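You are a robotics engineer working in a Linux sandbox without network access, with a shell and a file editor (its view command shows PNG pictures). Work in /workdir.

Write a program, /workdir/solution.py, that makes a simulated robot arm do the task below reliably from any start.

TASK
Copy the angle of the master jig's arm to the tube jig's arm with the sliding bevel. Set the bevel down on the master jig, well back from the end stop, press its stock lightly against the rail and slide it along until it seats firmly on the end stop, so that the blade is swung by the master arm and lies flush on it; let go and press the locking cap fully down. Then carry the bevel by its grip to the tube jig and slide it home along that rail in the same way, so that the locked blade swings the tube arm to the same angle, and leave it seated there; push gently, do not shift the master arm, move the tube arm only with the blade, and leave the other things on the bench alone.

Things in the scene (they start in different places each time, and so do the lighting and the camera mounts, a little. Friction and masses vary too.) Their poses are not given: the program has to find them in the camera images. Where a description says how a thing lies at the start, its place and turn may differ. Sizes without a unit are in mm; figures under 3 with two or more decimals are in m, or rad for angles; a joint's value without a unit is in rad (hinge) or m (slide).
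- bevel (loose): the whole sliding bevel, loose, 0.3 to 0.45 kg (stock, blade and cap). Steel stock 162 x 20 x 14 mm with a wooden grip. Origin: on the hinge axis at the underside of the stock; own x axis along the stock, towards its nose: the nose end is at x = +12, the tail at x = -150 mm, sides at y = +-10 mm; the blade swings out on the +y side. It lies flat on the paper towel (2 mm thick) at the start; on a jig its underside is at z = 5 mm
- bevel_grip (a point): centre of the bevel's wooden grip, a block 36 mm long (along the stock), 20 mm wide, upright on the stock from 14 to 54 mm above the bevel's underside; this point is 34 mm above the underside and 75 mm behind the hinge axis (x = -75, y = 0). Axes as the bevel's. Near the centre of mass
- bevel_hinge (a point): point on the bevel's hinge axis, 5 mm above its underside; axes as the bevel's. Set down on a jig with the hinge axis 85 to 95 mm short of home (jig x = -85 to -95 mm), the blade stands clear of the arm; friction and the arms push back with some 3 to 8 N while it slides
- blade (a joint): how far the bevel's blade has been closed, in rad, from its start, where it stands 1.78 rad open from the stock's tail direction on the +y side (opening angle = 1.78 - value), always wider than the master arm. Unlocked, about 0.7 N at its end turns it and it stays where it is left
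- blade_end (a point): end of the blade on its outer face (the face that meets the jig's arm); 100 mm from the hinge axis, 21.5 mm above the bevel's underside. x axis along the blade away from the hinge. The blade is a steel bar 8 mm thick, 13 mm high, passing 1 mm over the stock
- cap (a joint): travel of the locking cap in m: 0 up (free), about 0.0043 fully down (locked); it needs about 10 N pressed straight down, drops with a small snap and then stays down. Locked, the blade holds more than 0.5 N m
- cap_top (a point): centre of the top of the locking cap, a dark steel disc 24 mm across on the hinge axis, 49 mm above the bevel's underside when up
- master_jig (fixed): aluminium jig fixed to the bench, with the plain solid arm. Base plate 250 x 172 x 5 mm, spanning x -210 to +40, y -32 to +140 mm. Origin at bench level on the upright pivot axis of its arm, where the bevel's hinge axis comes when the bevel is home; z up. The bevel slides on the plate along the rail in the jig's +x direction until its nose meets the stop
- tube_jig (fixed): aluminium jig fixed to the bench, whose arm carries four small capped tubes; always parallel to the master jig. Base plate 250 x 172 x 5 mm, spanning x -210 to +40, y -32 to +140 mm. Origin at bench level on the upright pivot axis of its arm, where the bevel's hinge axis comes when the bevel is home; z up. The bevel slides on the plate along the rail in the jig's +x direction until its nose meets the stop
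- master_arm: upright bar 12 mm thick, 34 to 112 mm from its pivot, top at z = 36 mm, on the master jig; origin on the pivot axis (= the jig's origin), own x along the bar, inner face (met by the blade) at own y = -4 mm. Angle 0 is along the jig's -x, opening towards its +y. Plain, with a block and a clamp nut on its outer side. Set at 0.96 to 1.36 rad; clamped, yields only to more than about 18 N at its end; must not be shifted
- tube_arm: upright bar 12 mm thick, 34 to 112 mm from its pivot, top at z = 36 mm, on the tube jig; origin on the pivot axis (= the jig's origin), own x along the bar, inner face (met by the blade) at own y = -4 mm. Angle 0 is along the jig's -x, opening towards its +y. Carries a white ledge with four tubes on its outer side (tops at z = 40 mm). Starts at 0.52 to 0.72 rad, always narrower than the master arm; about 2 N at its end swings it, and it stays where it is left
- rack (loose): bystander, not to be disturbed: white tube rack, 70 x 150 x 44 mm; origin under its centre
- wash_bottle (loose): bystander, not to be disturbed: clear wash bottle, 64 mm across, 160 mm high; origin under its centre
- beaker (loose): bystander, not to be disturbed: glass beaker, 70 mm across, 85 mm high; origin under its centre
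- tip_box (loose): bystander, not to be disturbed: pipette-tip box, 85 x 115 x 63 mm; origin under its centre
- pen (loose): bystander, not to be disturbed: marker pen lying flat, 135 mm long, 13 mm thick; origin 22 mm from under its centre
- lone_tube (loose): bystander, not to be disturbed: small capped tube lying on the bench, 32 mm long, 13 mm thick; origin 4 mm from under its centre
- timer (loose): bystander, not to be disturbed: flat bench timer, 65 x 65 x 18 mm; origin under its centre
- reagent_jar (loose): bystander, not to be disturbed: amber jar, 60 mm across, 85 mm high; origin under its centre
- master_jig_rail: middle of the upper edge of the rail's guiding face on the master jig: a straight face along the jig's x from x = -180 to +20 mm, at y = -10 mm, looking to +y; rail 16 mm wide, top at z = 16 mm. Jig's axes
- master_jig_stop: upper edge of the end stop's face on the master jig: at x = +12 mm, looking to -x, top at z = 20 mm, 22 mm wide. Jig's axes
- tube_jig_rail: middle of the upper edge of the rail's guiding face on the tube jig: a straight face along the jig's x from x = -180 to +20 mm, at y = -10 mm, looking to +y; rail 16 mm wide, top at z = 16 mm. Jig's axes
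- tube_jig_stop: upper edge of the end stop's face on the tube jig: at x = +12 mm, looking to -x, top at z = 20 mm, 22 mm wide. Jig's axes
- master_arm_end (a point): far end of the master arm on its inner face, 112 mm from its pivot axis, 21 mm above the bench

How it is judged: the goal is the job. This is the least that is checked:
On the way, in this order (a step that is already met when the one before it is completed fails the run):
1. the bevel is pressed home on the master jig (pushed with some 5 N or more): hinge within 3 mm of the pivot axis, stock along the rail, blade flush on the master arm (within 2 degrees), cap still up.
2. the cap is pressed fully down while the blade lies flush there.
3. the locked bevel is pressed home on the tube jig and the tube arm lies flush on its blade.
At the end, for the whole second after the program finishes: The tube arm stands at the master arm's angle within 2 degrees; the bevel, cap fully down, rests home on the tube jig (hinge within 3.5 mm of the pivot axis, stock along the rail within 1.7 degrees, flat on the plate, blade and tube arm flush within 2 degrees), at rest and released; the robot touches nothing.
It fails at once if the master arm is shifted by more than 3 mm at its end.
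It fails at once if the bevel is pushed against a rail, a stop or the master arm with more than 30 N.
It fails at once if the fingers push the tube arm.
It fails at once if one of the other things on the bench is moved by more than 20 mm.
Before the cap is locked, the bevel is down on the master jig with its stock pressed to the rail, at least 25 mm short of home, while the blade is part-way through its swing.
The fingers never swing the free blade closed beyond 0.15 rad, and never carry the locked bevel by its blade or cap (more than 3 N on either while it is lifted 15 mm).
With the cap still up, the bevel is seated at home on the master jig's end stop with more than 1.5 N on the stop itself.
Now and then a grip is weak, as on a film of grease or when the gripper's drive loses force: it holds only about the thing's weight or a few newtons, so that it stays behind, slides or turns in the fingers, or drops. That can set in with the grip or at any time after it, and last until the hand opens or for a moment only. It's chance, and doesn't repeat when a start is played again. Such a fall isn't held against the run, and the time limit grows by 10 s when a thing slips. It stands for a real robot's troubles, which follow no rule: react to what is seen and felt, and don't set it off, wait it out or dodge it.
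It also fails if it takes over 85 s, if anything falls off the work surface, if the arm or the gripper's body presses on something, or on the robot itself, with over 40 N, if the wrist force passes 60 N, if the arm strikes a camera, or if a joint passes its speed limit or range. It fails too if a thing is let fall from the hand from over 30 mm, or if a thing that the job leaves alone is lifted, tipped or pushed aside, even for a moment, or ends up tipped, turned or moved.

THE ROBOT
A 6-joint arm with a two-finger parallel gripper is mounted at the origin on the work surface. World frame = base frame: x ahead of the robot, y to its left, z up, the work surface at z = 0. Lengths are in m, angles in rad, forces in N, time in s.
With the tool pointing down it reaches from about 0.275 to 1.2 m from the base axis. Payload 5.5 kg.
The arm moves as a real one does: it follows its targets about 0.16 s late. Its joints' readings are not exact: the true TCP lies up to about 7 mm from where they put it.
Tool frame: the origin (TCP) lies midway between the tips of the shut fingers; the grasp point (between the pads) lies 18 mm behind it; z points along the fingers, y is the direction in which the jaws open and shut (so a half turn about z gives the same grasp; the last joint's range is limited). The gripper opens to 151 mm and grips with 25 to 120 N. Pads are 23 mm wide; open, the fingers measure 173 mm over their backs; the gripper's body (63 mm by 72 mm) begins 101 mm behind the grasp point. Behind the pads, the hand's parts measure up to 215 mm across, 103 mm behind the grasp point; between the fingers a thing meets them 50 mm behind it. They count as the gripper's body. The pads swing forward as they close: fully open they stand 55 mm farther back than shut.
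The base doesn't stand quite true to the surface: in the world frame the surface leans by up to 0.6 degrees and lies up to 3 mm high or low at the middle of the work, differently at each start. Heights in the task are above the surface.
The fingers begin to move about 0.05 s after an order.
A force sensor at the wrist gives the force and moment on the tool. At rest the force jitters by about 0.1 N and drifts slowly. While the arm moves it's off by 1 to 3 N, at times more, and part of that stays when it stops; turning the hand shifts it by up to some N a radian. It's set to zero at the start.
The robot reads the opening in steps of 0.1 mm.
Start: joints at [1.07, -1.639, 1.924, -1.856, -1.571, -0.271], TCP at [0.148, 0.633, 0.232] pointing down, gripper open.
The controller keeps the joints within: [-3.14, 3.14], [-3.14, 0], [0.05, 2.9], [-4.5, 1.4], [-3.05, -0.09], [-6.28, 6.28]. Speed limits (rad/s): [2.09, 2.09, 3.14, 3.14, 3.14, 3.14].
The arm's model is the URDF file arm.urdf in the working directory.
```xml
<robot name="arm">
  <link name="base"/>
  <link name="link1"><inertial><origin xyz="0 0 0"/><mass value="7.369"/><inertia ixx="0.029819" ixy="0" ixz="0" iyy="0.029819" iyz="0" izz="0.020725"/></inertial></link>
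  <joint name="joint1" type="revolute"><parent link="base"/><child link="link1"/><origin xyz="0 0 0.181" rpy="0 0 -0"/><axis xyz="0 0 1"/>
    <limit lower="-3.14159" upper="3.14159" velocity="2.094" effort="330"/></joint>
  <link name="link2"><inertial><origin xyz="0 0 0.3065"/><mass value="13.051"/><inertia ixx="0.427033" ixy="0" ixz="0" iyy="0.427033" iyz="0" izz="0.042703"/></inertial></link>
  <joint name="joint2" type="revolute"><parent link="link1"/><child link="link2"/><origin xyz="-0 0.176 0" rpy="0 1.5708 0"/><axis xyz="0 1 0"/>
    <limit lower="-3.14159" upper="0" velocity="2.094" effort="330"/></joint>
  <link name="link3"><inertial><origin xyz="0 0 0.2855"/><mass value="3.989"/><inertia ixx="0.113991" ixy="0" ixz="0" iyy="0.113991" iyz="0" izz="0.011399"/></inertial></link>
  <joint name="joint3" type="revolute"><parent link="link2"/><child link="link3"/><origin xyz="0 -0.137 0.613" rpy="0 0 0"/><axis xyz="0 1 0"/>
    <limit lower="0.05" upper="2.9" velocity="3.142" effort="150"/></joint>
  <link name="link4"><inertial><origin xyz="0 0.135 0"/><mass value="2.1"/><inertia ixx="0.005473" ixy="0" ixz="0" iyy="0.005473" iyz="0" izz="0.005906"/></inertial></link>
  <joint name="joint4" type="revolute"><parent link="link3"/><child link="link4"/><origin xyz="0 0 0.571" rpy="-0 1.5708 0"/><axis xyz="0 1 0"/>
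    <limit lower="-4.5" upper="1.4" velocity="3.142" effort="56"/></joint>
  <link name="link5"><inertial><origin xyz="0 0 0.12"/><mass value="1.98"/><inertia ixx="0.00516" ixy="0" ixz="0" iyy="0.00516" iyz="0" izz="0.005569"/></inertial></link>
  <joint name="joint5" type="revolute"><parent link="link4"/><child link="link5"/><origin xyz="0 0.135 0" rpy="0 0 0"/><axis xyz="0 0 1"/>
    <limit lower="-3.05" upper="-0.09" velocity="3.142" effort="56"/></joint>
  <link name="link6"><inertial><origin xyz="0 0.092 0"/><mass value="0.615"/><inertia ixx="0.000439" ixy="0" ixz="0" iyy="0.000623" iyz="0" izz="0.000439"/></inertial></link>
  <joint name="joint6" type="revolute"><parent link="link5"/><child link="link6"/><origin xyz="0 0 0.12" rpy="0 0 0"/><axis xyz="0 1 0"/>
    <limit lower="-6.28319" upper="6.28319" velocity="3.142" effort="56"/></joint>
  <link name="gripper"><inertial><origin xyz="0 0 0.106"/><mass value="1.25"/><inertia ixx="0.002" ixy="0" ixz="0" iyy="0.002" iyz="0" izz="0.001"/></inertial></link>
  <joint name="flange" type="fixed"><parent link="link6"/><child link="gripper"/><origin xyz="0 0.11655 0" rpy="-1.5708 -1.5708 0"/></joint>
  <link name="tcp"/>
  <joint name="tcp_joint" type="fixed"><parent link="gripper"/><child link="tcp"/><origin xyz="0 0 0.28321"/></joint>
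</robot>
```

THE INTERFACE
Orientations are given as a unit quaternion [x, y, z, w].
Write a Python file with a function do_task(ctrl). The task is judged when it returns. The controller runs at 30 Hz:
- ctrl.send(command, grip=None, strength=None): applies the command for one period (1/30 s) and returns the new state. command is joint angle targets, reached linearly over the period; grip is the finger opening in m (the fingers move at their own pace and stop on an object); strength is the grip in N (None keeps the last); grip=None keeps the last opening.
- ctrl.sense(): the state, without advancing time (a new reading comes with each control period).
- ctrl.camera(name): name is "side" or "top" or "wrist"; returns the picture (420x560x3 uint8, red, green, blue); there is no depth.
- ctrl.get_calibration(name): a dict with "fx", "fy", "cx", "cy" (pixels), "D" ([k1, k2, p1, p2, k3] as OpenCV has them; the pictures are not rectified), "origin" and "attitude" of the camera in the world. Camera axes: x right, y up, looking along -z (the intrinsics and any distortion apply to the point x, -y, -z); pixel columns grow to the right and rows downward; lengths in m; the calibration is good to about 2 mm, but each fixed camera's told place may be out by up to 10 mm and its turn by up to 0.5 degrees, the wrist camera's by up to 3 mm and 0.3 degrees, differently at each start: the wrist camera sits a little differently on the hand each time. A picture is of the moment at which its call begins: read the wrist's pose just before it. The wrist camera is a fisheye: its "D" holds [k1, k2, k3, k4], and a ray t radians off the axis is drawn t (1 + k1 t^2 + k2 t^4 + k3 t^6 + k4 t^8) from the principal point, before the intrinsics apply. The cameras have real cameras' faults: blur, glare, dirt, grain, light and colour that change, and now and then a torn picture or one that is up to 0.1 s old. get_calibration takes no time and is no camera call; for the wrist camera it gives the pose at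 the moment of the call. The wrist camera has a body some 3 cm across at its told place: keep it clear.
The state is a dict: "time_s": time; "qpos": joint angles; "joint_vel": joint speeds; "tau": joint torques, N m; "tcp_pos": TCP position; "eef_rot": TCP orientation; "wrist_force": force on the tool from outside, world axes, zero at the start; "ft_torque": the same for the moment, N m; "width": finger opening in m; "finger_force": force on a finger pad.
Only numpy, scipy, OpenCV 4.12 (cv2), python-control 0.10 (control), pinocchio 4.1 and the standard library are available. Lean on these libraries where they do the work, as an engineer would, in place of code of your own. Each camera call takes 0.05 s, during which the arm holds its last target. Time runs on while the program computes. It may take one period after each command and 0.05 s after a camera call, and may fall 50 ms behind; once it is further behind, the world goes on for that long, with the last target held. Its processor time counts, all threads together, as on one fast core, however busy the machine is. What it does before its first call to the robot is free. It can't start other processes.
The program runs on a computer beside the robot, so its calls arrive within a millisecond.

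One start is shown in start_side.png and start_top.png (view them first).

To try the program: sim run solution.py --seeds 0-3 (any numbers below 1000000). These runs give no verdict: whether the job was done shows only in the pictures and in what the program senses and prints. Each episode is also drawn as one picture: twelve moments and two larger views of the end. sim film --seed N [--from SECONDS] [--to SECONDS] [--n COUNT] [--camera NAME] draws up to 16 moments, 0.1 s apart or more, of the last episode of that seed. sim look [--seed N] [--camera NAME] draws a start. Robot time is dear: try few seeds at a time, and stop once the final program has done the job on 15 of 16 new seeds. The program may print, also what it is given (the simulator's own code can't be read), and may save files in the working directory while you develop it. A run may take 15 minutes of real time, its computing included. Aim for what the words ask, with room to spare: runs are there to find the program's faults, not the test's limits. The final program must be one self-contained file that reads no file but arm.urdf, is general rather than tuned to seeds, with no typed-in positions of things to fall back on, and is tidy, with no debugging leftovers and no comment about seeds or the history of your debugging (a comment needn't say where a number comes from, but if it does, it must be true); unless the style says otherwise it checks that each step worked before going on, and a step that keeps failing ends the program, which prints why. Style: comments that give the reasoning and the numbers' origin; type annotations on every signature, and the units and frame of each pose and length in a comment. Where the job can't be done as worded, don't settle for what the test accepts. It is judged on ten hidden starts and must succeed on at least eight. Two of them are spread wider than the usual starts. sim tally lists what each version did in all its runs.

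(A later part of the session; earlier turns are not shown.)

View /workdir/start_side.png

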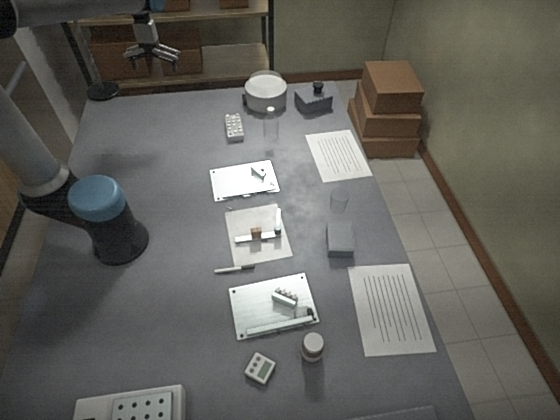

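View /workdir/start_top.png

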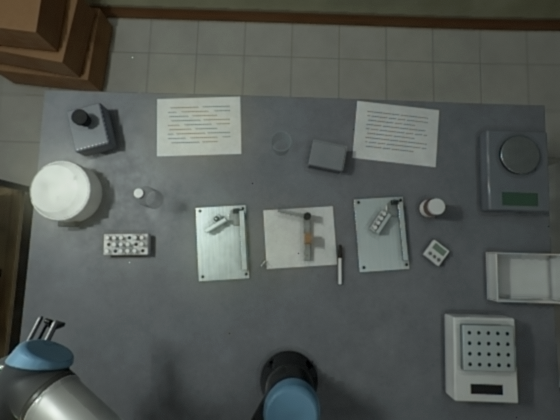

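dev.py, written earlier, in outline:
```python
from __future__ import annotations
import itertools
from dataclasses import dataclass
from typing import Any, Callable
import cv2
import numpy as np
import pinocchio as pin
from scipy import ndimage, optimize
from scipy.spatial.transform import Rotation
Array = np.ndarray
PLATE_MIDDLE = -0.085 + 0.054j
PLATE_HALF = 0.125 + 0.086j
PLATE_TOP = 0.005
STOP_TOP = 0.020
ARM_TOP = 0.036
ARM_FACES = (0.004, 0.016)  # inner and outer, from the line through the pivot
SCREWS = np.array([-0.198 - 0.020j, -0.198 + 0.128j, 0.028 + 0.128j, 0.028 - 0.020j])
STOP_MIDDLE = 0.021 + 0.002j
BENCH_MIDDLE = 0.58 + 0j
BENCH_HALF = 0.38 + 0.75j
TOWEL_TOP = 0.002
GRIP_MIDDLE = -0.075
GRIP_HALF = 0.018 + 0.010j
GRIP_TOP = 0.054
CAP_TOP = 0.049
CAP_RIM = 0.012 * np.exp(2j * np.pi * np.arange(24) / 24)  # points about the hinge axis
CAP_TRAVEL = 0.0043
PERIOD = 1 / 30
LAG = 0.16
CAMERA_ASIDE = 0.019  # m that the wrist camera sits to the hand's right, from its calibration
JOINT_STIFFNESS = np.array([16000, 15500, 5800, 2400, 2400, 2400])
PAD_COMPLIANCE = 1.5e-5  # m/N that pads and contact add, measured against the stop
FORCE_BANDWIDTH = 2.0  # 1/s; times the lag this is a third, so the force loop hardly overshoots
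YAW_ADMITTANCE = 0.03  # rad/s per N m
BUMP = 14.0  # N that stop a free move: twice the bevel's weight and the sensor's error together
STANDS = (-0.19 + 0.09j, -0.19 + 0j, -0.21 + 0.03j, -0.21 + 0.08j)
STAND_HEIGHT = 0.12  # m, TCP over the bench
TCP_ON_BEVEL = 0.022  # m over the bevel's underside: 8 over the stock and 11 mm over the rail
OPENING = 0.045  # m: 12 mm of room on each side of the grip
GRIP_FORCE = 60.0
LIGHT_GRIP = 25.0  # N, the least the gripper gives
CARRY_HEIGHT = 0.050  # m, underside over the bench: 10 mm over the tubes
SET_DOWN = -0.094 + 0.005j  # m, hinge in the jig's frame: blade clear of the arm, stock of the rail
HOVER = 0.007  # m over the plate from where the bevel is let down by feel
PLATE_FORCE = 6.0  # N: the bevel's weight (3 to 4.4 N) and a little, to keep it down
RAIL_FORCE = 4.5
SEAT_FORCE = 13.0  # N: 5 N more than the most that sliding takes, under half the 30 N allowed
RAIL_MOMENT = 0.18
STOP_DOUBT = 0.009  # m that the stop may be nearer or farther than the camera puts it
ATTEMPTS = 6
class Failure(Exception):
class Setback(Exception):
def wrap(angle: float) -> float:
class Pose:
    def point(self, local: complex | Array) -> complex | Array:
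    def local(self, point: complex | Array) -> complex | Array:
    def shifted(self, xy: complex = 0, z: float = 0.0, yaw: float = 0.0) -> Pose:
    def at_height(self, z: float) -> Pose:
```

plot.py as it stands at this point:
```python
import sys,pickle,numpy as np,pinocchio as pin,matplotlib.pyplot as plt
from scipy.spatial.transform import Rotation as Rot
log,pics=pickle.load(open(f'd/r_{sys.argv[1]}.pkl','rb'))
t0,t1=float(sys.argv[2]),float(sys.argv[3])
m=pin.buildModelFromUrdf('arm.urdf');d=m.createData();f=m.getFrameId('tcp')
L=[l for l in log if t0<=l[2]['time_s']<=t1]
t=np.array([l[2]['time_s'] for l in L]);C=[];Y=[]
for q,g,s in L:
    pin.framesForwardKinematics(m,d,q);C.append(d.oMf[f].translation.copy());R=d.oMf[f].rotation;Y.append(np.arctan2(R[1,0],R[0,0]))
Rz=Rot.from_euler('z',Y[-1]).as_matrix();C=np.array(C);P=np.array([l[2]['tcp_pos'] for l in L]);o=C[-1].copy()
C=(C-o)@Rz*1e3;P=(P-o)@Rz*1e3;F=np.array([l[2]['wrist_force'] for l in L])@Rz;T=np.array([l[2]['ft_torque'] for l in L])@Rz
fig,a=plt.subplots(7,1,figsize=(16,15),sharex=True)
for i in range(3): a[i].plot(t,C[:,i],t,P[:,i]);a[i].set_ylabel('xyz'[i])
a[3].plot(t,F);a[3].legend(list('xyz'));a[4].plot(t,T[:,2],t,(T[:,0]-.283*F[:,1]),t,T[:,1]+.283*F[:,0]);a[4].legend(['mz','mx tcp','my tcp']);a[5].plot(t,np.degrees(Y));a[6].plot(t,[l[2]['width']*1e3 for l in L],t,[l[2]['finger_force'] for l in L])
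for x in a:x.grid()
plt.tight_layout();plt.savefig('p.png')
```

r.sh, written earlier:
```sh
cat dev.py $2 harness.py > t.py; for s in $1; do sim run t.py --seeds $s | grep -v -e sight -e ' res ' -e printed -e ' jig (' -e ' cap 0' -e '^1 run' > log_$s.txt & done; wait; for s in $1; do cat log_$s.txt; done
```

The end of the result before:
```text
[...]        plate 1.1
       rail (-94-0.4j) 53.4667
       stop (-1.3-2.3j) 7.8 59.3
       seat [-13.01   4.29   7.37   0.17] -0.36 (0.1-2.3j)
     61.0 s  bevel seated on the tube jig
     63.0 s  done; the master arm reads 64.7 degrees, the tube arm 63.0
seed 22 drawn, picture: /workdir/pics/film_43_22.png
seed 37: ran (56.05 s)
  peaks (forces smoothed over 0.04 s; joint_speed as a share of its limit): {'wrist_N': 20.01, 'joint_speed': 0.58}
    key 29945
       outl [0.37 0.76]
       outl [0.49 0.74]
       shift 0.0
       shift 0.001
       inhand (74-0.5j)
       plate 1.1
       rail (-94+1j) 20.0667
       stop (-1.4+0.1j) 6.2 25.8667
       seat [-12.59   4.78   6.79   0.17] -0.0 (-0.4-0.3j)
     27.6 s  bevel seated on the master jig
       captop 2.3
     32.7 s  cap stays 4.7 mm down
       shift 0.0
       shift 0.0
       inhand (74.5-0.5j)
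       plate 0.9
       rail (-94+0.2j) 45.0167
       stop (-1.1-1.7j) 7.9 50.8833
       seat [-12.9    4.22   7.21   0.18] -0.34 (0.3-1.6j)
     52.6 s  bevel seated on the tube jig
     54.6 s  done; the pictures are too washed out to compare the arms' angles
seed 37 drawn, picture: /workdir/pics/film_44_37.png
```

```bash
cd /workdir; for s in $(seq 40 119); do f=$(sim look --seed $s --camera top | sed 's/picture: //'); mv $f lk/top_$s.png; done; cat > t7.py <<'E'
from dev import *
import pickle,glob,io,contextlib
C=[pickle.load(open(f,'rb'))[1]['top'][0] for f in glob.glob('d/p_*')]
c=dict(C[0]);c['origin']=np.mean([x['origin'] for x in C],0);c['attitude']=Rotation.from_quat([x['attitude'] for x in C]).mean().as_quat()
R=[]
for s in range(120):
    v=View(cv2.imread(f'lk/top_{s}.png')[...,::-1].copy(),c,False)
    J=[x.jig for x in find_jigs(v)]
    P=[p for p in itertools.combinations(J,2) if abs(wrap(p[0].yaw-p[1].yaw))<.05]
    if not P: print(s,'nojig',J);continue
    p=P[0];m=Pose(np.mean([j.point(PLATE_MIDDLE) for j in p]),.002,p[0].yaw)
    with contextlib.redirect_stdout(io.StringIO()): b=find_bevel(v,m,.2)
    if b is None: print(s,'nobevel');continue
    be=sorted(arm_bearing(v,j) for j in p)
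    R.append([s,abs(p[0].xy-p[1].xy),m.xy.real,m.yaw,m.local(b.xy).real,m.local(b.xy).imag,b.yaw,*be,be[1]-be[0]])
R=np.array(R);np.set_printoptions(precision=3,suppress=True);print(len(R));print(R.min(0));print(R.max(0));print(R[np.argsort(R[:,-1])[:6]])
E
python t7.py
cat > inj2.py <<'E'

_cmp=Robot.comply; _sl=Job.slide_home; _m={}
def sl(self,jig):
    key=int(self.robot.ctrl.get_calibration('top')['origin'][0]*1e7)%2
    tag='m' if jig is self.master else 't'
    if tag not in _m: _m[tag]=1; _m['on']=(jig,(-.085 if (tag=='m')==bool(key) else -.125))
    try: _sl(self,jig)
    finally: _m['on']=None
def cmp(self,*a,**k):
    if _m.get('on') and _m['on'][0].local(self.pose.xy).real>_m['on'][1]:
        print('INJECT',_m['on'][1],self.state['time_s']); _m['on']=None; self.opening=.0199
    _cmp(self,*a,**k)
Robot.comply=cmp; Job.slide_home=sl
E
sh r.sh "20 21" inj2.py; python plot.py 93678 24 38
```

View /workdir/p.png

```text
90 nobevel
119
[ 0.     0.531  0.416 -0.111  0.034 -0.041 -0.26   0.781  1.068  0.097]
[119.      0.62    0.594   0.126   0.099   0.042   0.313   1.061   1.481
   0.639]
[[114.      0.609   0.477   0.025   0.042  -0.005   0.2     1.054   1.152
    0.097]
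 [ 72.      0.572   0.525  -0.001   0.056   0.016   0.166   1.046   1.156
    0.11 ]
 [ 76.      0.58    0.457   0.042   0.066  -0.001  -0.149   1.012   1.152
    0.139]
 [ 49.      0.587   0.472  -0.01    0.09    0.016   0.224   0.958   1.106
    0.148]
 [ 35.      0.55    0.563  -0.017   0.064   0.033  -0.162   0.914   1.068
    0.154]
 [ 41.      0.571   0.524   0.071   0.061   0.008   0.263   0.96    1.115
    0.155]]
seed 20: stopped at 68.65 s: the program stopped with an error, or used up its computing time (68.65 s, 0.05 s of it while the program computed)
  peaks (forces smoothed over 0.04 s; joint_speed as a share of its limit): {'wrist_N': 20.14, 'joint_speed': 0.57}
    Traceback (most recent call last):
      File "/workdir/t.py", line 937, in do_task
        finally: pickle.dump((log,pics),open(f"d/r_{key}.pkl","wb"))
                 ~~~~~~~~~~~^^^^^^^^^^^^^^^^^^^^^^^^^^^^^^^^^^^^^^^^
    OSError: [Errno 27] File too large
    key 43193
       outl [0.33 0.8 ]
       outl [0.61 0.8 ]
       shift 0.005
     13.8 s  the bevel sank in the fingers (attempt 1 for the master jig)
       outl [0.59 0.79]
       shift 0.001
       shift 0.0
       inhand (76-0.5j)
       plate 3.2
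     27.9 s  the bevel landed off height: letting it lie flat and gripping it again
       inhand (75.5-2.5j)
       rail (-94.5-1.4j) 30.6
    INJECT -0.085 34.6667
       stop (-0.3-3.1j) 6.7 36.6667
       seat [-9.37  4.19  4.1   0.14] -0.46 (1.1-3.7j)
       stop (0.5-3.7j) 6.7 37.9833
       seat [-10.41   4.29   4.12   0.15] -0.52 (1.5-3.9j)
       stop (1-3.9j) 6.7 39.3
       seat [-10.97   4.55   4.75   0.16] -0.57 (1.8-4j)
     41.0 s  bevel seated on the master jig
       captop 0.2
     46.4 s  cap stays 4.6 mm down
       shift 0.0
       shift 0.0
       inhand (73.5+0j)
       plate 0.4
       rail (-94-0.1j) 58.8833
    INJECT -0.125 60.8667
       stop (-1.1-2.3j) 8.1 64.75
       seat [-11.71   4.29   5.52   0.15] -0.8 (0.4-2.4j)
     66.5 s  bevel seated on the tube jig
     68.5 s  done; the master arm reads 64.2 degrees, the tube arm 63.3
seed 20 drawn, picture: /workdir/pics/film_46_20.png
seed 21: ran (65.57 s)
  peaks (forces smoothed over 0.04 s; joint_speed as a share of its limit): {'wrist_N': 20.97, 'joint_speed': 0.55}
    key 24186
       outl [0.39 0.76]
       outl [0.63 0.75]
       shift 0.004
     14.2 s  the bevel sank in the fingers (attempt 1 for the master jig)
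       outl [0.63 0.74]
       shift 0.0
       shift 0.0
       inhand (75.5-1j)
       plate 0.7
       rail (-94+0.3j) 29.2833
    INJECT -0.125 31.3667
       stop (-0.8-1.6j) 6.4 35.2167
       seat [-11.11   4.31   5.03   0.13] -0.61 (1-1.8j)
     36.9 s  bevel seated on the master jig
       captop 0.3
     42.2 s  cap stays 4.7 mm down
       shift 0.0
       shift 0.0
       inhand (75-0.5j)
       plate 1.8
       rail (-94+1.5j) 54.1333
    INJECT -0.085 58.1333
       stop (0.7-0.2j) 8.0 60.4
       seat [-12.19   4.78   6.33   0.18] -0.66 (1.6-0.5j)
     62.1 s  bevel seated on the tube jig
     64.1 s  done; the master arm reads 59.3 degrees, the tube arm 59.9
seed 21 drawn, picture: /workdir/pics/film_45_21.png
```

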